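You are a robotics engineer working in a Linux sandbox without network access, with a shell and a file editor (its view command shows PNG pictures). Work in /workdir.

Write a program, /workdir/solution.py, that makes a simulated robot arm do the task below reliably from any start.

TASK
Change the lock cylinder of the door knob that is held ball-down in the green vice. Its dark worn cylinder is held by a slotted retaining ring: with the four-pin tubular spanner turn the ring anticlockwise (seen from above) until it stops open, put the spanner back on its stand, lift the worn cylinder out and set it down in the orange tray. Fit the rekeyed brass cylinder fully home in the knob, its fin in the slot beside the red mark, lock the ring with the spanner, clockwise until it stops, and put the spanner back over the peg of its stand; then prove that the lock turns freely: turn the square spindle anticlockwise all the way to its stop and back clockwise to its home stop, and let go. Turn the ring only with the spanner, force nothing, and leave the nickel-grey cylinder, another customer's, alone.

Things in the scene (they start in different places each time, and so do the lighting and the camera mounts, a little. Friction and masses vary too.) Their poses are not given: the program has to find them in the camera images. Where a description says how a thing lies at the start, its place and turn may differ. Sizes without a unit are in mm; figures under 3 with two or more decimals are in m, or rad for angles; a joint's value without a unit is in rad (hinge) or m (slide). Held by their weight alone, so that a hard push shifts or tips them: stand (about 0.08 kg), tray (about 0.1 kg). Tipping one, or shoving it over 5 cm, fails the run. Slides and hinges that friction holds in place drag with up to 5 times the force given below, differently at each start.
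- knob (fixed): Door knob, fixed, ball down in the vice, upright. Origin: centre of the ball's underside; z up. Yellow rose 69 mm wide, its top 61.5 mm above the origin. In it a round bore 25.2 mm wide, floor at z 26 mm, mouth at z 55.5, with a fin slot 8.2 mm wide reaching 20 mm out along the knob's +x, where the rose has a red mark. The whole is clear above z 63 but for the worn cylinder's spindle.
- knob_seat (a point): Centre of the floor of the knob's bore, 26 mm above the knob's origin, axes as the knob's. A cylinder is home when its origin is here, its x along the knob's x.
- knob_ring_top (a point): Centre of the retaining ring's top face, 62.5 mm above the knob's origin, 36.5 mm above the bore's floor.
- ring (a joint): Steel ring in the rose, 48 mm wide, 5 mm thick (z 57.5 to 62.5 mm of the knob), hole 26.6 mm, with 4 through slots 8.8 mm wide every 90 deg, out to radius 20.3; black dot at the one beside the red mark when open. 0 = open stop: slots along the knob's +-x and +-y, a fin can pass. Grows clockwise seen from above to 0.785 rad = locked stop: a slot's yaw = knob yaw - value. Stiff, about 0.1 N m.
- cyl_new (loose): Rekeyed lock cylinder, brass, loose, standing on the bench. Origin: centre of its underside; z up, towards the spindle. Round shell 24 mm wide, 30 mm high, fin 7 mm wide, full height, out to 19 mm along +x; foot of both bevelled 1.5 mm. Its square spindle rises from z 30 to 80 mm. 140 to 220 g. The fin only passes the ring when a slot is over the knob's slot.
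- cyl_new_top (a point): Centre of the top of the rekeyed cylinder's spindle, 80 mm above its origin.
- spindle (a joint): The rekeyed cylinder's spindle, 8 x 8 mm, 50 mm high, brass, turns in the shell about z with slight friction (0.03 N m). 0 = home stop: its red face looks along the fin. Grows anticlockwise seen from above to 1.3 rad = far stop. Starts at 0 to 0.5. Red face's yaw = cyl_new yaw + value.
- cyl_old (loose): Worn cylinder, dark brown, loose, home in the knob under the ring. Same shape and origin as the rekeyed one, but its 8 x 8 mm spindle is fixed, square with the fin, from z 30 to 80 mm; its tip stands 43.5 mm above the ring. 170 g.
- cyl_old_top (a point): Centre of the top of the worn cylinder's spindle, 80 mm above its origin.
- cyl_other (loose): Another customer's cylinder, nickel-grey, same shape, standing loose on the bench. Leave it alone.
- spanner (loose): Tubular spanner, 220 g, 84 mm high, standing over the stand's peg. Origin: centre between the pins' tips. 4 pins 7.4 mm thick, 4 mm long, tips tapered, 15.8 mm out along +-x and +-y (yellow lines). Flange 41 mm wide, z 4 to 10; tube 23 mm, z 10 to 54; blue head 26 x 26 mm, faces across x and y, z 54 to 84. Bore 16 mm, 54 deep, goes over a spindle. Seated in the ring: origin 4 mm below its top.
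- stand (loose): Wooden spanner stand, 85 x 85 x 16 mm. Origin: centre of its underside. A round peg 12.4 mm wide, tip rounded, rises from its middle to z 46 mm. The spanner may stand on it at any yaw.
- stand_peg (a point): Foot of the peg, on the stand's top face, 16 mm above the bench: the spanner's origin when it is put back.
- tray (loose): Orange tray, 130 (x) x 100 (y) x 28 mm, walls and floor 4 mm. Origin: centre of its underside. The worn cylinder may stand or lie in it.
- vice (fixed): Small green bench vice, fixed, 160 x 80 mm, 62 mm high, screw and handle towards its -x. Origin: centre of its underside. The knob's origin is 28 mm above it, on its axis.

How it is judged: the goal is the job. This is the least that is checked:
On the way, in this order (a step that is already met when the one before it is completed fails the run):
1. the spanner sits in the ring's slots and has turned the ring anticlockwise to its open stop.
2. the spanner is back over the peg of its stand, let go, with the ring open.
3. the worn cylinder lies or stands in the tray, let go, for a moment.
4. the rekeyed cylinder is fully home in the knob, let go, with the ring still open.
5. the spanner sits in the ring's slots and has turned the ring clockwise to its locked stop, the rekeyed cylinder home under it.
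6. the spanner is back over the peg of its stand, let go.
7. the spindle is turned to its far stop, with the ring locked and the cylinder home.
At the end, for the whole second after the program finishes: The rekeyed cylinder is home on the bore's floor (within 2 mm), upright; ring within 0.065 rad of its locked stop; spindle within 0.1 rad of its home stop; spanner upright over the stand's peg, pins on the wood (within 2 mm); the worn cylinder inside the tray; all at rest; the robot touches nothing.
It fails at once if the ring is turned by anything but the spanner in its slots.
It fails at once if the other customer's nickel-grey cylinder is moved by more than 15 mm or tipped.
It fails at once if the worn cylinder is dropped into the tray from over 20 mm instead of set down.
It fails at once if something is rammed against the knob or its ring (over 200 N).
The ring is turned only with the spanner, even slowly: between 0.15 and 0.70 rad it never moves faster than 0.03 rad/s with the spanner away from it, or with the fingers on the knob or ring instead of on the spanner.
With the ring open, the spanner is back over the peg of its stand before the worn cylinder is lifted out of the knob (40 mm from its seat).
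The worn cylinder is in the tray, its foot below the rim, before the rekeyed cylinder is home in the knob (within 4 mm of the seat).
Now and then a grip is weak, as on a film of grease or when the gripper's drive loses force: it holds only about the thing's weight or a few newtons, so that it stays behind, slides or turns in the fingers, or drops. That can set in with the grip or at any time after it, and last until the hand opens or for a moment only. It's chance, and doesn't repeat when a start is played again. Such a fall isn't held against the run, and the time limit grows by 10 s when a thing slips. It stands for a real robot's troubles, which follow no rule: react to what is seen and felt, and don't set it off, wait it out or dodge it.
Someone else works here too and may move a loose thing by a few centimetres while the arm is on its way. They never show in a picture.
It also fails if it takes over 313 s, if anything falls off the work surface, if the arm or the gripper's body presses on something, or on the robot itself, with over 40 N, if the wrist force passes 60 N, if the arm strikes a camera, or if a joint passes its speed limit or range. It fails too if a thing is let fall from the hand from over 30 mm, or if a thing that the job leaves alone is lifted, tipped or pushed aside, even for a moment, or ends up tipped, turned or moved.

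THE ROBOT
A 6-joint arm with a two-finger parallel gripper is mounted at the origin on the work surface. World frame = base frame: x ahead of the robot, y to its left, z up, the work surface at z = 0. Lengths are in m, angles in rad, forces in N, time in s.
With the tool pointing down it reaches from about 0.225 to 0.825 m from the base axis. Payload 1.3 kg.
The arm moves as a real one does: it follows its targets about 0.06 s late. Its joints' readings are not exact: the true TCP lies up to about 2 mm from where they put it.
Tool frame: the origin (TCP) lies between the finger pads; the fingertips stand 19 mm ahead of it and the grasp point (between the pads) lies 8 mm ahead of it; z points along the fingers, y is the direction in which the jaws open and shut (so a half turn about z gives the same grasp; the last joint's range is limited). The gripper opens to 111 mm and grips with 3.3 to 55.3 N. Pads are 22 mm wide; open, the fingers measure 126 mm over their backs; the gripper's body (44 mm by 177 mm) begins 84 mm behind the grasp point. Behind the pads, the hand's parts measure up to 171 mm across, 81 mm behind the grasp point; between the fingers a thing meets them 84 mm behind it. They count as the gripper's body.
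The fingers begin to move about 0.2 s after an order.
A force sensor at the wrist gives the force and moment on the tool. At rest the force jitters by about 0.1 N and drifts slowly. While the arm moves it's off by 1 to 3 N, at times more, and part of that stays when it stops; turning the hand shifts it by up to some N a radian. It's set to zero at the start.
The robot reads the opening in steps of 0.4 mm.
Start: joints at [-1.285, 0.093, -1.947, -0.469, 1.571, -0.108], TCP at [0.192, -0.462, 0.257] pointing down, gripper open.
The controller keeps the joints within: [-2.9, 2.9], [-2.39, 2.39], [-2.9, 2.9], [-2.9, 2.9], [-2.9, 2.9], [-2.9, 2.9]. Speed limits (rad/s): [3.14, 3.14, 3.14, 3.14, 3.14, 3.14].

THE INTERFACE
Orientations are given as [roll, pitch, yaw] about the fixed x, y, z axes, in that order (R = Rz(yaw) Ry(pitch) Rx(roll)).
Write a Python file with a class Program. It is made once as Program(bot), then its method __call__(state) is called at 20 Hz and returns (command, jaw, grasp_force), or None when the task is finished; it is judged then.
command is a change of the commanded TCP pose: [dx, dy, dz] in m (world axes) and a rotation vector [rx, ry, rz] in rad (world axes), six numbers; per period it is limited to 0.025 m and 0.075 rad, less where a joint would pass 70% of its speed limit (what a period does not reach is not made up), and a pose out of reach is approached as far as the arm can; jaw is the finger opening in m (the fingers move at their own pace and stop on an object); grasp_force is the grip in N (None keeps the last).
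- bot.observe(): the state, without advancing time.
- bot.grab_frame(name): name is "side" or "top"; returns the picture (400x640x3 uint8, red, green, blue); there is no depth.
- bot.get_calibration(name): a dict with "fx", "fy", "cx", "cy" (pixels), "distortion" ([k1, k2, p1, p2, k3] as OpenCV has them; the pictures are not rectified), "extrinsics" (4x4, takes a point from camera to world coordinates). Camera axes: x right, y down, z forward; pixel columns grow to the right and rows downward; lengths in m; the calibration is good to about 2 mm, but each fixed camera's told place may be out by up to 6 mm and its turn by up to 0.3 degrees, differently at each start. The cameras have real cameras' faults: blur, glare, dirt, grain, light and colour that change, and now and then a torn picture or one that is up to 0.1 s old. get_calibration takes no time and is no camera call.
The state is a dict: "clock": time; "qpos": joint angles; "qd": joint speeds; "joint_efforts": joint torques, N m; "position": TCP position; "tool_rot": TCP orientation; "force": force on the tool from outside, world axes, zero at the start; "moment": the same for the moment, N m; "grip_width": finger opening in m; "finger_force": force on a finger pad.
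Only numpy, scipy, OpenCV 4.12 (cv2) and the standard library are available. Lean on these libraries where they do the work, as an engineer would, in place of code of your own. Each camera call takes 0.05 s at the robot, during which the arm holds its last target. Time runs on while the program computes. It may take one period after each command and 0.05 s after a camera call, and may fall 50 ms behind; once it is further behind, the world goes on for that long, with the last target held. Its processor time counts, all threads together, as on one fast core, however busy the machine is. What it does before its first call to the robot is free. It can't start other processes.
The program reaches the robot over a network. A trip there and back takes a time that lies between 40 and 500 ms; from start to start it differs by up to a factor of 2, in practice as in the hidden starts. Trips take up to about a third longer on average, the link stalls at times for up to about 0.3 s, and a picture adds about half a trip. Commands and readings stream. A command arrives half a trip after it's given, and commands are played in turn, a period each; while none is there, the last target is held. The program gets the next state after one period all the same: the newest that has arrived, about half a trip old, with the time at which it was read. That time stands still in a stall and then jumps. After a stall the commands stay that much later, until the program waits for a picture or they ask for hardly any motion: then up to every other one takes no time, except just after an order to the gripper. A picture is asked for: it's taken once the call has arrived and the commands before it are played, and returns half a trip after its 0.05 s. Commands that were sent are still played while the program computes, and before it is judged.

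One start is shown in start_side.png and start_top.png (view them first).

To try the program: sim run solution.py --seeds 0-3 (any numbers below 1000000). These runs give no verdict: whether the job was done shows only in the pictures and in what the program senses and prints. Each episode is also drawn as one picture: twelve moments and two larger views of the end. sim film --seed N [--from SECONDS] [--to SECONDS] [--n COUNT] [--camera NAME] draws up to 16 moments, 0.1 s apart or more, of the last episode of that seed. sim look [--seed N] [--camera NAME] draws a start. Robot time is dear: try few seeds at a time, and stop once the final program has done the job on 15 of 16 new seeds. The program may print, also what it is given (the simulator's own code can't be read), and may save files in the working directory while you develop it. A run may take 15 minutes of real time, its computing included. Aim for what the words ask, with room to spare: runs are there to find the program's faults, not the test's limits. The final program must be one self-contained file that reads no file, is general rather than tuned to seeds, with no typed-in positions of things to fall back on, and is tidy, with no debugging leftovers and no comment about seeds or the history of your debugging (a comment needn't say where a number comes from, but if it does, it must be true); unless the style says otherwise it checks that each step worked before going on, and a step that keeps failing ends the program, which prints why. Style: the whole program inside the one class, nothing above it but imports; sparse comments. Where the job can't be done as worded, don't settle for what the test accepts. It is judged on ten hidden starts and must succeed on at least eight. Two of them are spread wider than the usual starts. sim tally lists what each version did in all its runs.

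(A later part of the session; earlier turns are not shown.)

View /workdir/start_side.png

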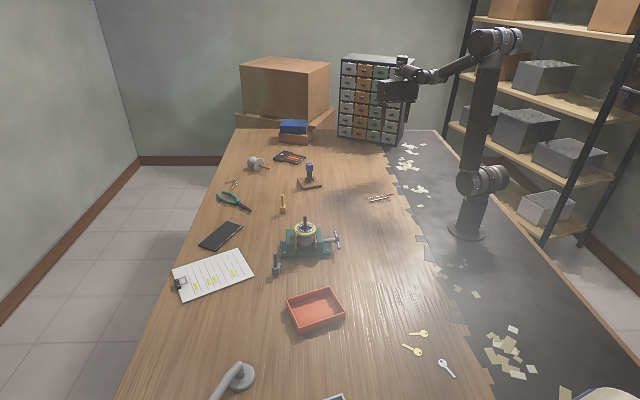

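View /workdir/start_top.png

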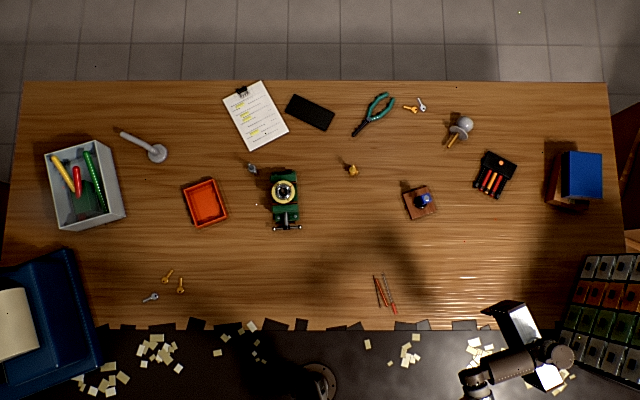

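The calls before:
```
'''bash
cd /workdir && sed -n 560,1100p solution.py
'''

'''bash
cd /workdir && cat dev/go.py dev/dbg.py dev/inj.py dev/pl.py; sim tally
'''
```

```text
        yield from self.travel(spot, self.bearing(spot) + np.copysign(self.QUARTER, yaw), self.held.hang + 0.02)
        yield from self.set_down(0.0)
        yield from self.open_jaws(square.opening + 0.01)
        yield from self.move(z=0.034)
        yield from self.move(spot + 0.008 * np.sin(pitch) * self.spin(self.target[3])[:2, 0], pitch=pitch)
        yield from self.settle()
        yield from self.lower(0.0235, speed=0.01)
        yield from clasp()
        self.held.hang = square.height - 0.004
        yield from self.move(z=self.held.hang + 0.03)
        yield from self.move(pitch=-pitch)
        yield from self.settle()
        yield from self.set_down(0.006, 0.0, -0.006)
        yield from self.let_go()

    # ---------------------------------------------------------------- senses and motion

    @property
    def now(self):
        return self.readings[-1]["clock"]

    @property
    def position(self):
        return self.readings[-1]["position"]

    @property
    def attitude(self):
        return Rotation.from_euler("xyz", self.readings[-1]["tool_rot"]).as_matrix()

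    @property
    def foot(self):
        return self.position[2] - self.held.hang

    @property
    def yaw(self):
        return self.target[3] + self.wrap(self.readings[-1]["tool_rot"][2] - self.target[3])

    @property
    def width(self):
        return self.readings[-1]["grip_width"]

    @property
    def firm(self):
        return self.readings[-1]["finger_force"] > 0.75 * self.grip_force

    @property
    def empty(self):
        return self.width < self.held.side - 0.004

    def load(self):
        """Upward force and anticlockwise moment on the tool since the last descent began."""
        return np.mean([(r["force"][2], r["moment"][2]) for r in list(self.readings)[-3:]], 0) - self.zero

    @staticmethod
    def wrap(angle, period=2 * np.pi):
        return (angle + period / 2) % period - period / 2

    @staticmethod
    def spin(yaw):
        c, s = np.cos(yaw), np.sin(yaw)
        return np.array([[c, -s, 0], [s, c, 0], [0, 0, 1]])

    @staticmethod
    def bearing(xy):
        return np.arctan2(xy[1], xy[0])

    def within_turn(self, yaw, xy):
        return self.bearing(xy) + self.wrap(yaw - self.bearing(xy))

    def handy_yaw(self, yaw, xy):
        """The yaw, give or take quarter turns, that is nearest the middle of the wrist's range."""
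        return self.bearing(xy) + self.wrap(yaw - self.bearing(xy), self.QUARTER)

    def crosswise(self, yaw, xy):
        return yaw - np.copysign(self.QUARTER, yaw - self.bearing(xy))

    def wrist_allows(self, yaw):
        base = self.readings[-1]["qpos"][0] + self.bearing(self.target) - self.bearing(self.position)
        return abs(base - yaw) < self.WRIST_RANGE

    def advance(self, x=0.0, y=0.0, z=0.0, yaw=0.0, pitch=0.0):
        before = Rotation.from_euler("xyz", [np.pi, self.target[4], self.target[3]])
        self.target = self.target + (x, y, z, yaw, pitch)
        after = Rotation.from_euler("xyz", [np.pi, self.target[4], self.target[3]])
        return np.r_[x, y, z, (after * before.inv()).as_rotvec()]

    def until(self, condition, timeout):
        yield np.zeros(6)
        deadline = self.now + timeout - 0.05
        while self.now < deadline and not condition():
            yield np.zeros(6)

    def pause(self, seconds):
        yield from self.until(lambda: False, seconds)

    def settle(self):
        yield from self.pause(self.lag)
        yield from self.until(lambda: np.ptp([r["qpos"] for r in list(self.readings)[-3:]], axis=0).max() < 8e-4
                              and np.linalg.norm(self.position - self.target[:3]) < 0.002, 1.0)

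    def move(self, xy=None, z=None, yaw=None, pitch=None, speed=0.22):
        if yaw is None and xy is not None and np.linalg.norm(xy - self.target[:2]) > 0.01:
            yaw = np.clip(self.target[3], self.bearing(xy) - 2, self.bearing(xy) + 2)
        wanted = [*((None, None) if xy is None else xy), z, yaw, pitch]
        change = np.array([0 if w is None else w - t for w, t in zip(wanted, self.target)], float)
        distance = np.linalg.norm(change[:3])
        wrist = change[3] - self.bearing(self.target + change) + self.bearing(self.target)
        seconds = max(distance / speed, 2.2 * np.sqrt(distance), abs(change[3]) / 0.93, abs(wrist) / 1.1,
                      abs(change[4]) / 0.5, 0.2)
        for share in np.diff(np.polyval([-2, 3, 0, 0], np.linspace(0, 1, int(seconds * 20) + 2))):
            yield self.advance(*(share * change))

    def cross(self, xy, yaw=None):
        """Go across, high enough to clear everything on the bench."""
        safe = self.CRUISE
        if self.held:
            safe = self.held.hang + (self.SPINDLE_TOP + 0.02 if self.held.name == "spanner" else self.RING_TOP + 0.035)
        if self.target[2] < safe - 0.001 and np.linalg.norm(xy - self.target[:2]) > 0.015:
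            yield from self.move(z=safe)
        yield from self.move(xy, yaw=yaw)

    def travel(self, xy, yaw, z):
        if np.linalg.norm(xy - self.target[:2]) > 0.015:
            yield from self.cross(xy, yaw)
        if z > self.target[2] + 0.001:
            yield from self.move(z=z, speed=0.03)
        yield from self.move(xy, z if np.linalg.norm(xy - self.target[:2]) < 0.003 else None, yaw)
        if z < self.target[2] - 0.001:
            yield from self.move(z=z)
        yield from self.settle()
        if np.linalg.norm(self.position - self.target[:3]) > 0.015:
            # The controller has dropped part of a motion: count afresh from where the arm is.
            self.target = np.r_[self.position, self.yaw, 0]
            level = Rotation.from_euler("xyz", [np.pi, 0, self.target[3]])
            tilt = (level * Rotation.from_matrix(self.attitude.T)).as_rotvec()
            yield from [np.r_[0, 0, 0, tilt / 10]] * 10
            yield from self.move(z=max(z, self.CRUISE))
            yield from self.move(xy, yaw=yaw)
            yield from self.move(z=z)
            yield from self.settle()

    def lower(self, z, expected=(), speed=0.02, tare=True):
        """Go down to z, creeping where a touch is expected; returns the TCP's height at a touch, or None."""
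        def touching():
            return self.load()[0] > 4.0

        if tare:
            self.zero = self.zero + self.load()
        while self.target[2] > z + 1e-6 and not touching():
            creep = any(-0.005 < self.target[2] - level < 0.002 for level in expected)
            step = min((0.005 if creep else speed) * 0.05, self.target[2] - z)
            yield self.advance(z=-step * (self.stale < 2))
        if not touching():
            yield from self.until(touching, self.lag + (0.3 if len(expected) else 0))
        if not touching():
            return None
        touch = self.position[2]
        yield self.advance(z=np.clip(touch - self.target[2], 0, 0.02))
        yield from self.pause(self.lag)
        if self.load()[0] < 2.5 and z + 0.004 < self.position[2] < touch - 0.0012:
            return (yield from self.lower(z, expected, speed, tare=False))  # only grazed a bevel
        return min(touch, self.position[2])

    # ---------------------------------------------------------------- vision

    @staticmethod
    def disc(radius, n=14):
        a = np.arange(n) * 2 * np.pi / n
        return radius * np.c_[np.cos(a), np.sin(a)]

    @staticmethod
    def rect(x0, x1, y0, y1):
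        return np.array([[x0, y0], [x1, y0], [x1, y1], [x0, y1]], float)

    def build_models(self):
        """Each thing as upright prisms in mm: outline, bottom, top, material (0 bears the telling colour)."""
        disc, rect, model = self.disc, self.rect, self.make_model
        knob = [(disc(34.5, 24), 84, 89.5, 0), (disc(24, 20), 89.5, 90.5, 1),
                (disc(14), 90.5, 90.6, 2), (disc(4.6, 8), 90.6, 134, 2)]
        cylinder = [(disc(12), 0, 30, 0), (rect(11, 19, -3.5, 3.5), 0, 30, 0),
                    (rect(-4, 4, -4, 4) @ self.spin(0.25)[:2, :2].T, 30, 80, 1)]
        spanner = [(disc(20.5), 4, 10, 1), (disc(11.5, 10), 10, 54, 1),
                   (rect(-13, 13, -13, 13), 54, 84, 0), (disc(8.5, 10), 84, 84.5, 2)]
        stand = [(rect(-42.5, 42.5, -42.5, 42.5), 0, 16, 0), (disc(6.2, 8), 16, 45, 1)]
        walls = [(-65, 65, -50, -46), (-65, 65, 46, 50), (-65, -61, -46, 46), (61, 65, -46, 46)]
        tray = [(rect(-64, 64, -49, 49), 0, 4, 1)] + [(rect(*w), 0, 28, 0) for w in walls]
        rolled = [cylinder[0], (disc(4.8, 6), 30, 80, 0)]
        return {
            "knob": model(knob, "yellow", 0.1, 2.0),
            "brass": model(cylinder, "brass", 2 * np.pi, 1.7),
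            "worn": model(cylinder, "dark", 2 * np.pi, 1.7),
            "spanner": model(spanner, "blue", self.QUARTER, 3.5),
            "stand": model(stand, "orange", self.QUARTER, 0.9),
            "tray": model(tray, "orange", np.pi, 2.0),
            "lying brass": model(rolled, "brass", 2 * np.pi, 1.7, fallen=(0.0, 15, 12)),
            "lying worn": model(rolled, "dark", 2 * np.pi, 1.7, fallen=(0.0, 15, 12)),
            "lying spanner": model(spanner, "blue", 2 * np.pi, 3.5, fallen=(0.1, 69, 14.5)),
        }

    def make_model(self, prisms, colour, symmetry, convincing, fallen=None):
        """Fallen gives the axis' slope, the point on it that becomes the origin, and that point's height."""
        faces, normals, layers, materials = [], [], [], []
        for outline, low, high, material in prisms:
            if high - low > 2:
                for a, b in zip(outline, np.roll(outline, -1, 0)):
                    faces.append(np.array([[*a, low], [*b, low], [*b, high], [*a, high]]))
                    normals.append(np.array([b[1] - a[1], a[0] - b[0], 0]) / np.linalg.norm(b - a))
                    layers.append((low + high) / 2)
            for z, up in ((low, -1), (high, 1)) if fallen else ((high, 1),):
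                faces.append(np.c_[outline, np.full(len(outline), z)])
                normals.append((0, 0, up))
                layers.append(z)
            materials += [material] * (len(faces) - len(materials))
        rot = np.eye(3)
        if fallen:
            rot = Rotation.from_euler("y", self.QUARTER + fallen[0]).as_matrix()
            faces = [(f - (0, 0, fallen[1])) @ rot.T + (0, 0, fallen[2]) for f in faces]
        normals = np.array(normals) @ rot.T
        shading = np.zeros((len(faces), max(materials) + 1, 4))
        shading[np.arange(len(faces)), materials] = np.c_[np.ones(len(faces)), normals]
        return SimpleNamespace(
            points=np.vstack(faces) / 1000, ends=np.cumsum([0] + [len(f) for f in faces]).tolist(),
            centres=np.array([f.mean(0) for f in faces]) / 1000, normals=normals, axis=rot[:, 2],
            layers=np.array(layers), shading=shading.reshape(len(faces), -1), coloured=np.array(materials) == 0,
            colour=colour, symmetry=symmetry, convincing=convincing, lying=bool(fallen), trust=1.0)

    def make_camera(self, name):
        c = self.bot.get_calibration(name)
        told = np.array(c["extrinsics"], float)
        return SimpleNamespace(name=name, told=told, rot=told[:3, :3], eye=told[:3, 3], marks=[],
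                               focal=np.array([c["fx"], c["fy"]]), centre=np.array([c["cx"], c["cy"]]),
                               distortion=np.array(c["distortion"], float), image=None, first=None,
                               beside_hand=None, tints={})

    def correct_cameras(self, sighting, xy):
        """Shift and turn the cameras so that what they saw lies where the hand felt it."""
        for fit in sighting.fits:
            cam = fit.cam
            cam.marks.append((np.r_[xy, sighting.z], fit.pixel))
            points, pixels = map(np.array, zip(*cam.marks))

            def misfit(v):
                cam.eye = cam.told[:3, 3] + 0.0035 * v[:3]
                cam.rot = Rotation.from_rotvec(0.003 * v[3:]).as_matrix() @ cam.told[:3, :3]
                return np.r_[(self.project(cam, points) - pixels).ravel() / 0.4, v]

            misfit(optimize.least_squares(misfit, np.zeros(6)).x)

    @staticmethod
    def project(cam, points):
        """As cv2.projectPoints, without its costly Jacobian."""
        p = (np.asarray(points) - cam.eye) @ cam.rot
        x, y = p[..., 0] / p[..., 2], p[..., 1] / p[..., 2]
        k1, k2, p1, p2, k3 = cam.distortion
        r2 = x * x + y * y
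        scale = 1 + r2 * (k1 + r2 * (k2 + r2 * k3)) + 2 * p1 * y + 2 * p2 * x
        return np.stack([x * scale + p2 * r2, y * scale + p1 * r2], -1) * cam.focal + cam.centre

    def sample(self, cam, image, points):
        uv = self.project(cam, points).astype(np.float32)
        return cv2.remap(image, uv, None, cv2.INTER_LINEAR, borderMode=cv2.BORDER_REPLICATE)

    def photograph(self, count=1):
        for cam in self.cams:
            frames = np.array([self.bot.grab_frame(cam.name) for _ in range(count)])
            total = frames.sum(0, dtype=np.float32)
            cam.image = (total - frames.max(0) - frames.min(0)) / (count - 2) if count > 2 else total / count
            cam.tints = {}
            cam.beside_hand = np.ones(cam.image.shape[:2], np.float32)
            for point in self.target[:3] + np.outer(np.arange(0.08, 0.34, 0.04), (0, 0, 1)):
                radius = 0.09 * cam.focal[0] / np.linalg.norm(point - cam.eye)
                cv2.circle(cam.beside_hand, self.project(cam, point).astype(int).tolist(), int(radius), 0, -1)

    @staticmethod
    def surroundings(image, size=15):
        coarse = cv2.resize(np.clip(image, 0, 255).astype(np.uint8), None, fx=0.25, fy=0.25,
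                            interpolation=cv2.INTER_AREA)
        return cv2.resize(cv2.medianBlur(coarse, size).astype(np.float32), image.shape[1::-1])

    def tint(self, cam, colour):
        """How strongly each pixel has a colour; dark means darker than at the start, and not grey."""
        if colour in cam.tints:
            return cam.tints[colour]
        r, g, b = cv2.split(cv2.GaussianBlur(cam.image, (0, 0), 0.7))
        total = r + g + b + 40

        def standing_out(excess, size=15):
            return excess / total - (self.surroundings(128 + 400 * excess / total, size) - 128) / 400

        if colour == "green":
            tint = np.maximum(g - np.maximum(r, b - 10), 0) / total
        elif colour == "blue":
            tint = np.maximum(b - np.maximum(r, g), 0) / total
        elif colour == "orange":
            tint = standing_out(r + b - 2 * g + 0.3 * (r - b), 25)
        elif colour == "pale":
            tint = standing_out(2 * g - r - b) + 0.06
        elif colour == "dark":
            then, now = ((a + 10) / (self.surroundings(a) + 10) for a in (cv2.blur(cam.first[..., 0], (3, 3)), r))
            tint = 0.15 * (np.minimum(then, 1) - now - 0.15) * (r > b)
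        else:
            tint = standing_out(2 * np.minimum(g, 2 * r - g) - r - b)
        if colour == "brass":  # neither grey nor the vice's green edge
            tint = np.minimum(tint, standing_out(g - b) + 0.03)
            tint[cv2.dilate(cv2.blur((g - r) / total, (3, 3)), np.ones((5, 5))) > 0.04] = 0
        cam.tints[colour] = np.clip(tint, -0.02, 0.1)
        return cam.tints[colour]

    @staticmethod
    def bench_grid(low=(0.2, -0.6), high=(0.83, 0.6)):
        x, y = np.mgrid[low[0]:high[0]:0.005, low[1]:high[1]:0.005]
        return np.dstack([x, y, 0 * x]), np.hypot(x, y)

    def free_spot(self, ignore=None):
        """The place within easy reach that has the most bare wood around it."""
        grid, radius = self.bench_grid()
        clutter = np.zeros_like(radius)
        for cam in self.cams:
            view = self.sample(cam, cv2.blur(cam.first, (3, 3)), grid)
            wood = self.surroundings(view, 13)
            clutter += np.abs(view - wood).max(2) > 0.3 * wood.max(2)
        clutter = ndimage.gaussian_filter(clutter, 10)
        for xy in [self.knob] + [thing.xy for thing in self.known.values() if thing.xy is not ignore]:
            clutter += np.exp(-np.sum((grid[..., :2] - xy) ** 2, 2) / 0.1 ** 2)
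        clutter[(grid[..., 0] < 0.33) | (radius < 0.38) | (radius > 0.62) | (np.abs(grid[..., 1]) > 0.38)] = np.inf
        return grid.reshape(-1, 3)[clutter.argmin(), :2]

    def candidates(self, name, z, near, reach):
        """Places where the colours suit the thing, best first."""
        def ring(radius, height, n=8):
            return np.c_[self.disc(radius, n), np.full(n, height + z)]

        def mean_tint(cam, colour, offsets):
            tint = self.tint(cam, colour) * cam.beside_hand
            return np.mean([self.sample(cam, tint, grid + p) for p in offsets], 0)

        cylinder = np.r_[ring(0.007, 0.02, 4), ring(0, 0.045, 1), ring(0, 0.07, 1)], ring(0.03, 0.02)
        inside, outside = {
            "knob": (ring(0.055, 0.04, 12), ring(0.02, 0.09)),
            "brass": cylinder,
            "worn": cylinder,
            "spanner": (ring(0.011, 0.075), ring(0.04, 0.075)),
            "stand": (ring(0.03, 0.016), ring(0.075, 0.008)),
            "tray": (ring(0.052, 0.02, 12), ring(0.1, 0.014)),
        }.get(name, (ring(0.008, 0.017, 6), ring(0.035, 0.015)))
        grid, radius = self.bench_grid() if near is None else self.bench_grid(near - reach, near + reach)
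        possible = (grid[..., 0] > 0.22) & (radius < 0.81)
        if name != "knob" and z < self.SEAT:
            possible &= np.linalg.norm(grid[..., :2] - self.knob, axis=2) > 0.05
        if name == "stand" and "tray" in self.known:
            possible &= np.linalg.norm(grid[..., :2] - self.known["tray"].xy, axis=2) > 0.07
        colour = "green" if name == "knob" else self.models[name].colour
        maps = []
        for cam in self.cams:
            score = np.maximum(mean_tint(cam, colour, inside) - mean_tint(cam, colour, outside), 0)
            if name == "knob":
                score = np.sqrt(score * (np.maximum(mean_tint(cam, "yellow", ring(0.029, 0.0895, 12)), 0) + 0.003))
            maps.append(score * possible)
        both = np.sqrt(ndimage.maximum_filter(maps[0], 5) * ndimage.maximum_filter(maps[1], 5))
        found = []
        for score in [sum(maps) + 3 * both] + maps:
            peaks = (score == ndimage.maximum_filter(score, 7)) & (score > max(0.004, 0.3 * score.max()))
            for xy in grid[peaks][np.argsort(-score[peaks])[:2], :2]:
                if all(np.linalg.norm(xy - other) > 0.018 for other in found):
                    found.append(xy)
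        return found

    def draw(self, cam, model, origin, yaw, corner, size, zoom=1):
        """Picture of face numbers, counted from 1."""
        rot = self.spin(yaw)
        uv = self.project(cam, model.points @ rot.T + origin)
        uv = np.round(((uv - corner + 0.5) * zoom - 0.5) * 16).astype(np.int32)
        rays = (cam.eye - origin) @ rot - model.centres
        order = np.lexsort((-np.linalg.norm(rays, axis=1), model.layers * np.sign(rays[0] @ model.axis)))
        canvas = np.zeros((size[1] * zoom, size[0] * zoom), np.uint8)
        for i in order[(rays * model.normals).sum(1)[order] > 0].tolist():
            cv2.fillConvexPoly(canvas, uv[model.ends[i]:model.ends[i + 1]], i + 1, cv2.LINE_8, 4)
        return canvas

    def matcher(self, cam, name, origin, yaws):
        """Function of x, y and yaw: how much of the patch around origin the shaded model explains."""
        model = self.models[name]
        zoom = 2 if model.lying or name in ("tray", "stand") else 4
        uv = self.project(cam, np.vstack([model.points @ self.spin(a).T for a in yaws]) + origin)
        corner = np.floor(uv.min(0)).astype(int) - 6
        size = np.ceil(uv.max(0)).astype(int) + 7 - corner
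        patch = cv2.getRectSubPix(cam.image, tuple(size.tolist()), tuple(corner + (size - 1) / 2))
        area = np.max([self.draw(cam, model, origin, a, corner, size) for a in yaws], 0)
        area = ndimage.binary_dilation(area, iterations=3)
        free = np.ones_like(area)
        if name != "knob" and origin[2] < self.SEAT:
            knob = np.r_[self.knob, 0]
            if np.linalg.norm(knob - cam.eye) < np.linalg.norm(origin - cam.eye) + 0.03:
                free = ~ndimage.binary_dilation(self.draw(cam, self.models["knob"], knob, 0, corner, size))
        bench = (~area & free).astype(np.float32) + 1e-6
        sigma = 0.14 * size.min()
        ground = cv2.GaussianBlur(patch * bench[..., None], (0, 0), sigma)
        ground /= cv2.GaussianBlur(bench, (0, 0), sigma)[..., None]
        used = np.flatnonzero(area & free)
        wood = ground.mean((0, 1))
        noise = (len(used) + 1) * (4.0 * np.eye(3) + 0.005 * np.outer(wood, wood))  # grain and shadows
        patch, ground = ((a - wood).reshape(-1, 3)[used].astype(float) for a in (patch, ground))
        faces = len(model.layers) + 1
        cells = np.kron(np.arange(size.prod()).reshape(size[::-1]), np.ones((zoom, zoom), int)).ravel() * faces
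        ridge = np.diag(np.tile([0.01, 1, 1, 1], model.shading.shape[1] // 4))
        bare = np.linalg.det((patch - ground).T @ (patch - ground) + noise)

        def match(pose):
            canvas = self.draw(cam, model, np.array([pose[0], pose[1], origin[2]]), pose[2], corner, size, zoom)
            cover = np.bincount(cells + canvas.ravel(), minlength=size.prod() * faces).reshape(-1, faces)
            cover = cover[used] / zoom ** 2
            basis = cover[:, 1:] @ model.shading
            rest = patch - cover[:, :1] * ground
            rest -= basis @ np.linalg.solve(basis.T @ basis + ridge, basis.T @ rest)
            return np.log(bare / np.linalg.det(rest.T @ rest + noise))

        return match

    @staticmethod
    def climb(match, start, evaluations):
        steps = np.array([0.003, 0.003, 0.2])
        best = optimize.minimize(lambda v: -match(start + v * steps), np.zeros(3), method="Nelder-Mead", options={
            "initial_simplex": np.r_[np.zeros((1, 3)), np.eye(3)] - 0.25, "maxfev": evaluations,
            "xatol": 0.05, "fatol": 0.003})
        return start + best.x * steps, -best.fun

    def fit(self, cam, name, xy, z):
        """Best pose near xy in one camera; a quality of 1 is just convincing."""
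        model = self.models[name]
        around = np.arange(24) * np.pi / 12
        yaws = around if model.symmetry > 4 else np.arange(12) * model.symmetry / 12
        match = self.matcher(cam, name, np.r_[xy, z], around if model.lying else around[::2])
        pose = max((np.r_[xy, a] for a in (yaws if model.lying else yaws[::3])), key=match)
        depth = 0.006 if cam.name == "side" else 0.003
        pose = max((pose + (0.004 * i, depth * j, 0) for i in (-1, 0, 1) for j in range(-2, 3)), key=match)
        pose, _ = self.climb(match, pose, 25)
        if model.lying:
            yaws = pose[2] + np.array([-0.15, 0, 0.15])
        match = self.matcher(cam, name, np.r_[pose[:2], z], yaws if model.lying else around[::2])
        if name == "brass":
            pose = max(self.yaw_profile(match, pose, yaws[::2]), key=lambda entry: entry[1])[0]
            match = self.matcher(cam, name, np.r_[pose[:2], z], around[::2])
        pose, gain = self.climb(match, max((np.r_[pose[:2], a] for a in yaws), key=match), 50)
        origin = np.r_[pose[:2], z]
        if name != "knob":
            gain *= self.colour_agreement(cam, name, origin, pose[2])
        return SimpleNamespace(cam=cam, pose=pose, quality=max(gain, 1e-3) / model.convincing, match=match,
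                               pixel=self.project(cam, origin))

    def colour_agreement(self, cam, name, origin, yaw):
        """0 to 1: whether the thing's colour fills its outline and stands out from the rim around it."""
        model = self.models[name]
        faces = self.draw(cam, model, origin, yaw, 0, cam.image.shape[1::-1])
        coloured = np.r_[False, model.coloured][faces]
        rim = cv2.dilate(faces, np.ones((9, 9))).astype(bool) & (cv2.dilate(faces, np.ones((3, 3))) == 0)
        if not (coloured.any() and rim.any()):
            return 0.0
        tint = self.tint(cam, model.colour)
        contrast = tint[coloured].mean() - max(tint[rim].mean(), 0)
        if name == "brass":
            contrast = max(contrast, np.percentile(tint[faces > 0], 65) - max(np.percentile(tint[rim], 65), 0))
        if name != "stand":
            return np.clip(contrast / 0.025, 0, 1)
        yellow = self.tint(cam, "pale")
        peg = self.sample(cam, yellow, origin + [[(*d, z) for z in (0.028, 0.04)] for d in self.disc(0.004, 6)])
        board = self.sample(cam, yellow, origin + [[(*d, 0.016) for d in self.disc(0.025)]])
        return np.clip(contrast / 0.008, 0, 1) * np.clip((peg.mean(1).max() - np.median(board)) / 0.02, 0, 1)

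    def identify(self, name, z=0.0, near=None, reach=0.07):
        """The best sighting of a thing in the current pictures."""
        model, places = self.models[name], self.candidates(name, z, near, reach) if reach else []
        best = SimpleNamespace(xy=np.zeros(2), z=z, fits=[], quality=0, model=model, lying=model.lying)
        for xy in places[:1] if name == "knob" else places + ([] if near is None else [near]):
            better, worse = sorted((self.fit(cam, name, xy, z) for cam in self.cams), key=lambda f: -f.quality)
            agree = np.linalg.norm(better.pose[:2] - worse.pose[:2]) < (0.012 if worse.cam.marks else 0.035)
            fits = [better, worse] if agree and worse.quality > 0.35 * better.quality else [better]
            quality = np.linalg.norm([f.quality for f in fits])
            if quality > best.quality:
                best.xy, best.fits, best.quality = self.triangulate(fits, z), fits, quality
        return best

    def triangulate(self, fits, z):
        def misfit(xy):
            return np.ravel([f.quality * (self.project(f.cam, np.r_[xy, z]) - f.pixel) for f in fits])

        return optimize.least_squares(misfit, fits[0].pose[:2]).x

    def best_yaw(self, sighting):
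        if sighting.lying:
            return sighting.fits[0].pose[2]
        yaws = np.linspace(0, sighting.model.symmetry, 36, endpoint=False)
        profile = np.sum([[gain for _, gain in self.yaw_profile(f.match, f.pose, yaws)] for f in sighting.fits], 0)
        return yaws[ndimage.gaussian_filter1d(profile, 0.8, mode="wrap").argmax()]

    @staticmethod
    def yaw_profile(match, start, yaws):
        """Best pose and its match at each yaw, the position being free to follow."""
        pose = start
        for yaw in yaws:
            pose = max(np.r_[start[:2], yaw], np.r_[pose[:2], yaw], key=match)
            best = match(pose)
            for step in np.array([[3, 0, 0], [0, 3, 0], [1.2, 0, 0], [0, 1.2, 0]]) / 1000:
                low, high = match(pose - step), match(pose + step)
                trial = pose + step * np.clip((high - low) / max(2 * (2 * best - low - high), 1e-6), -1, 1)
                value = match(trial)
                if value > best:
                    pose, best = trial, value
            yield pose, best

    def read_rose(self, fits):
        """The knob's yaw, from the red mark and the screws square to it, and the yaw of a ring slot."""
        angles = np.radians(np.arange(360))
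        mark, slots = np.zeros(360), np.zeros(360)

        def band(fit, inner, outer):
            r, a = np.meshgrid(np.linspace(inner, outer, 6), angles)
            points = np.dstack([fit.pose[0] + r * np.cos(a), fit.pose[1] + r * np.sin(a), 0 * a + 0.09])
            return self.sample(fit.cam, fit.cam.image, points).mean(1)

        for fit in fits:
            oblique = fit.cam.name == "side"
            behind = np.abs(self.wrap(angles - self.bearing(fit.pose[:2] - fit.cam.eye[:2])))
            rose = band(fit, 0.026, 0.031)
            rose = (ndimage.gaussian_filter1d(rose, 2, axis=0, mode="wrap")
                    - ndimage.median_filter(rose, (41, 1), mode="wrap")) / rose.mean()
            rose[oblique & (behind < 0.25)] = 0
            red, dark = rose[:, 0] - 1.1 * rose[:, 1], np.clip(-rose.mean(1), -0.03, 0.15)
            mark += red + 0.2 * (np.roll(dark, 90) + np.roll(dark, -90))
            steel = band(fit, 0.015, 0.0195).mean(1)
            slots += (1 - steel / steel.mean()) * (0.5 * (behind > 0.5) if oblique else 1)
        return angles[mark.argmax()], np.angle(slots @ np.exp(4j * angles)) / 4
```

```text
import sys,re,os,pickle,subprocess
os.chdir('/workdir')
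if os.path.exists('dev/head.py'): open('solution.py','w').write(''.join(open('dev/%s.py'%n).read() for n in('head','hand','vis')))
open('dev/run.py','w').write(open('solution.py').read()+open('dev/dbg.py').read()+(open(sys.argv[2]).read() if len(sys.argv)>2 else ''))
t=subprocess.run(['sim','run','dev/run.py','--seeds',sys.argv[1]],capture_output=True,text=True);t=t.stdout+t.stderr
print(re.sub(r'  printed:\n|    KEY.*\n|\(forces smoothed.*?\)','',t))
for s,k in re.findall(r'seed (\d+): .*?KEY ([\d.]+)',t,re.S):
    D={'log':[],'pics':[],'txt':[],'cal':[]};f=open('data/r_%s.pk'%k,'rb')
    try:
        while 1: a,b=pickle.load(f);D[a].append(b)
    except Exception: pass
    os.remove('data/r_%s.pk'%k);pickle.dump(D,open('data/r%s.pkl'%s,'wb'));open('data/r%s.txt'%s,'w').write('\n'.join(D['txt'])+'\n')


_P = Program
import pickle, inspect, traceback
np.set_printoptions(precision=4, suppress=True, linewidth=220)
def _f(v):
    if isinstance(v, SimpleNamespace):
        if hasattr(v, 'fits'): return 'S(%s z%.3f q%.1f yaw %.2f %s)' % (v.xy, v.z if v.z is not None else -1, getattr(v,'quality',-1), getattr(v,'yaw',9), ' '.join('%s%s q%.1f' % (f.cam.name[0], f.pose, f.quality) for f in v.fits))
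        return 'sq%d' % (v.side*1000) if hasattr(v, 'side') else 'none'
    if isinstance(v, (float, np.floating)): return '%.4f' % v
    return str(np.array(v)) if isinstance(v, list) else str(v)
class Program(_P):
    def __init__(s, bot):
        s.D = {'log': [], 'pics': [], 'txt': []}
        super().__init__(bot)
        s.D['cal'] = {n: bot.get_calibration(n) for n in ('top', 'side')}
        s.key = '%.5f' % s.D['cal']['top']['extrinsics'][0][3]; print('KEY', s.key)
        s.fh = open('/workdir/data/r_%s.pk' % s.key, 'wb', buffering=0)
        s.put('cal', s.D['cal'])
    def put(s, k, v): s.fh.write(pickle.dumps((k, v)))
    def __call__(s, st):
        r = super().__call__(st)
        s.put('log', ('', st, s.target[:4].copy(), s.jaw))
        return r
    def photograph(s, *a):
        super().photograph(*a); s.put('pics', (s.now, [c.image.astype(np.uint8) for c in s.cams]))
    def note(s, n, a, r):
        s.put('txt', '%6.1f %s(%s) -> %s | o%.1f e%s y%.3f w%.1f L%s' % (s.now, n, ' '.join(map(_f, a)) if n!='best_yaw' else '', _f(r), (s.position[2]-(s.held.hang if s.held else 0))*1000, ((s.position-s.target[:3])*1000).round(1), s.yaw, s.width*1000, s.load().round(2)))
def _w(n):
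    f = getattr(_P, n)
    def g(s, *a, **k):
        try: r = yield from f(s, *a, **k)
        except _P.Trouble as e: s.note(n, a, 'TROUBLE %s' % e); raise
        s.note(n, a, r); return r
    def h(s, *a, **k):
        r = f(s, *a, **k); s.note(n, a, r); return r
    setattr(Program, n, g if inspect.isgeneratorfunction(f) else h)
for _n in 'survey feel_knob turn_ring stow_spanner remove_worn fit_rekeyed try_lock identify best_yaw pinch close_jaws turn_to_stop feel_top stand_up draw_out search set_down gauge centre_over_spindle park free_spot'.split():
    if hasattr(_P, _n): _w(_n)


_Q = Program
class Program(_Q):
    def __call__(s, st):
        return None if st['clock'] > 85 else super().__call__(st)
    def read_rose(s, f):
        r = super().read_rose(f); print('rose', r, [_P.read_rose(s,[x]) for x in f]); return r
import pickle,sys,numpy as np,cv2
def plot(t,rows,fn='/workdir/pics/p.png',W=1800,H=170):
    im=np.full((H*len(rows)+20,W,3),255,np.uint8);C=[(0,0,220),(0,150,0),(220,0,0),(0,170,200),(200,0,200),(0,0,0)]
    X=lambda x:70+(x-t[0])/(t[-1]-t[0])*(W-80)
    for x in np.arange(np.ceil(t[0]),t[-1],max(1,int((t[-1]-t[0])/30))):
        cv2.line(im,(int(X(x)),0),(int(X(x)),H*len(rows)),(230,230,230));cv2.putText(im,'%d'%x,(int(X(x))-8,H*len(rows)+14),0,.4,(0,0,0))
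    for i,(n,Y) in enumerate(rows):
        Y=np.array(Y,float).reshape(len(t),-1);lo,hi=Y.min(),Y.max()+1e-9;f=lambda y:H*i+H-10-(y-lo)/(hi-lo)*(H-20)
        for y in np.linspace(lo,hi,5):
            cv2.line(im,(70,int(f(y))),(W,int(f(y))),(225,225,225));cv2.putText(im,'%.4g'%y,(0,int(f(y))+4),0,.4,(0,0,0))
        for j in range(Y.shape[1]): cv2.polylines(im,[np.c_[X(t),f(Y[:,j])].astype(np.int32)],False,C[j],1,cv2.LINE_AA)
        cv2.putText(im,n,(80,H*i+22),0,.55,(0,0,0))
    cv2.imwrite(fn,im)
if __name__=='__main__':
    L=pickle.load(open(sys.argv[1],'rb'))
    if isinstance(L,dict):L=L['log']
    a,b=map(float,sys.argv[2:4]);L=[l for l in L if a<=l[1]['clock']<=b]
    g=lambda k:np.array([l[1][k] for l in L]);t=g('clock');c=np.array([l[2] for l in L]);w=lambda x:(x+np.pi)%(2*np.pi)-np.pi
    p=g('position');m=np.median(p,0)
    plot(t,[('xy meas(r,g) cmd(b,y)',np.clip(np.c_[p[:,:2]-m[:2],c[:,:2]-m[:2]]*1000,-12,12)),('z',np.c_[p[:,2],c[:,2]]*1000),('err',np.clip((p-c[:,:3])*1000,-14,14)),('roterr',np.clip(w(g('tool_rot')-np.c_[0*t+np.pi,0*t,c[:,3]]),-.1,.1)),('yaw',np.unwrap(g('tool_rot')[:,2])),('F',g('force')),('M',g('moment')),('w,ff',np.c_[g('grip_width')*1000,g('finger_force')])],H=150)
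versions 1-1: 2 runs
version 2, dev/grab.py: 14 runs, on seeds 2-15; peak wrist force 2 N, highest fall 0 mm, largest shift of a thing to be left alone 0 mm
version 3, dev/e1.py: 1 runs, on seeds 3; peak wrist force 9 N, highest fall 0 mm, largest shift of a thing to be left alone 0 mm
version 4, dev/run.py: 1 runs, on seeds 3; peak wrist force 14 N, highest fall 27 mm, largest shift of a thing to be left alone 0 mm
version 5, dev/run.py: 4 runs, on seeds 0-3; peak wrist force 39 N, highest fall 0 mm, largest shift of a thing to be left alone 0 mm
version 6, dev/run.py: 4 runs, on seeds 1-2,4-5; peak wrist force 20 N, highest fall 0 mm, largest shift of a thing to be left alone 0 mm
version 7, dev/run.py: 3 runs, on seeds 0-1,7; peak wrist force 14 N, highest fall 117 mm, largest shift of a thing to be left alone 0 mm
version 8, dev/run.py: 4 runs, on seeds 6,9,11,15; peak wrist force 17 N, highest fall 49 mm, largest shift of a thing to be left alone 0 mm
version 9, dev/run.py: 4 runs, on seeds 8,11,14-15; peak wrist force 20 N, highest fall 0 mm, largest shift of a thing to be left alone 0 mm
version 10, dev/run.py: 4 runs, on seeds 1,10,12-13; peak wrist force 16 N, highest fall 0 mm, largest shift of a thing to be left alone 0 mm
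version 11, solution.py: 4 runs, on seeds 100-103; peak wrist force 18 N, highest fall 0 mm, largest shift of a thing to be left alone 0 mm
version 12, solution.py as it stands: 8 runs, on seeds 104-111; peak wrist force 21 N, highest fall 0 mm, largest shift of a thing to be left alone 0 mm
version 13, dev/run.py: 1 runs, on seeds 106; peak wrist force 15 N, highest fall 0 mm, largest shift of a thing to be left alone 0 mm
```

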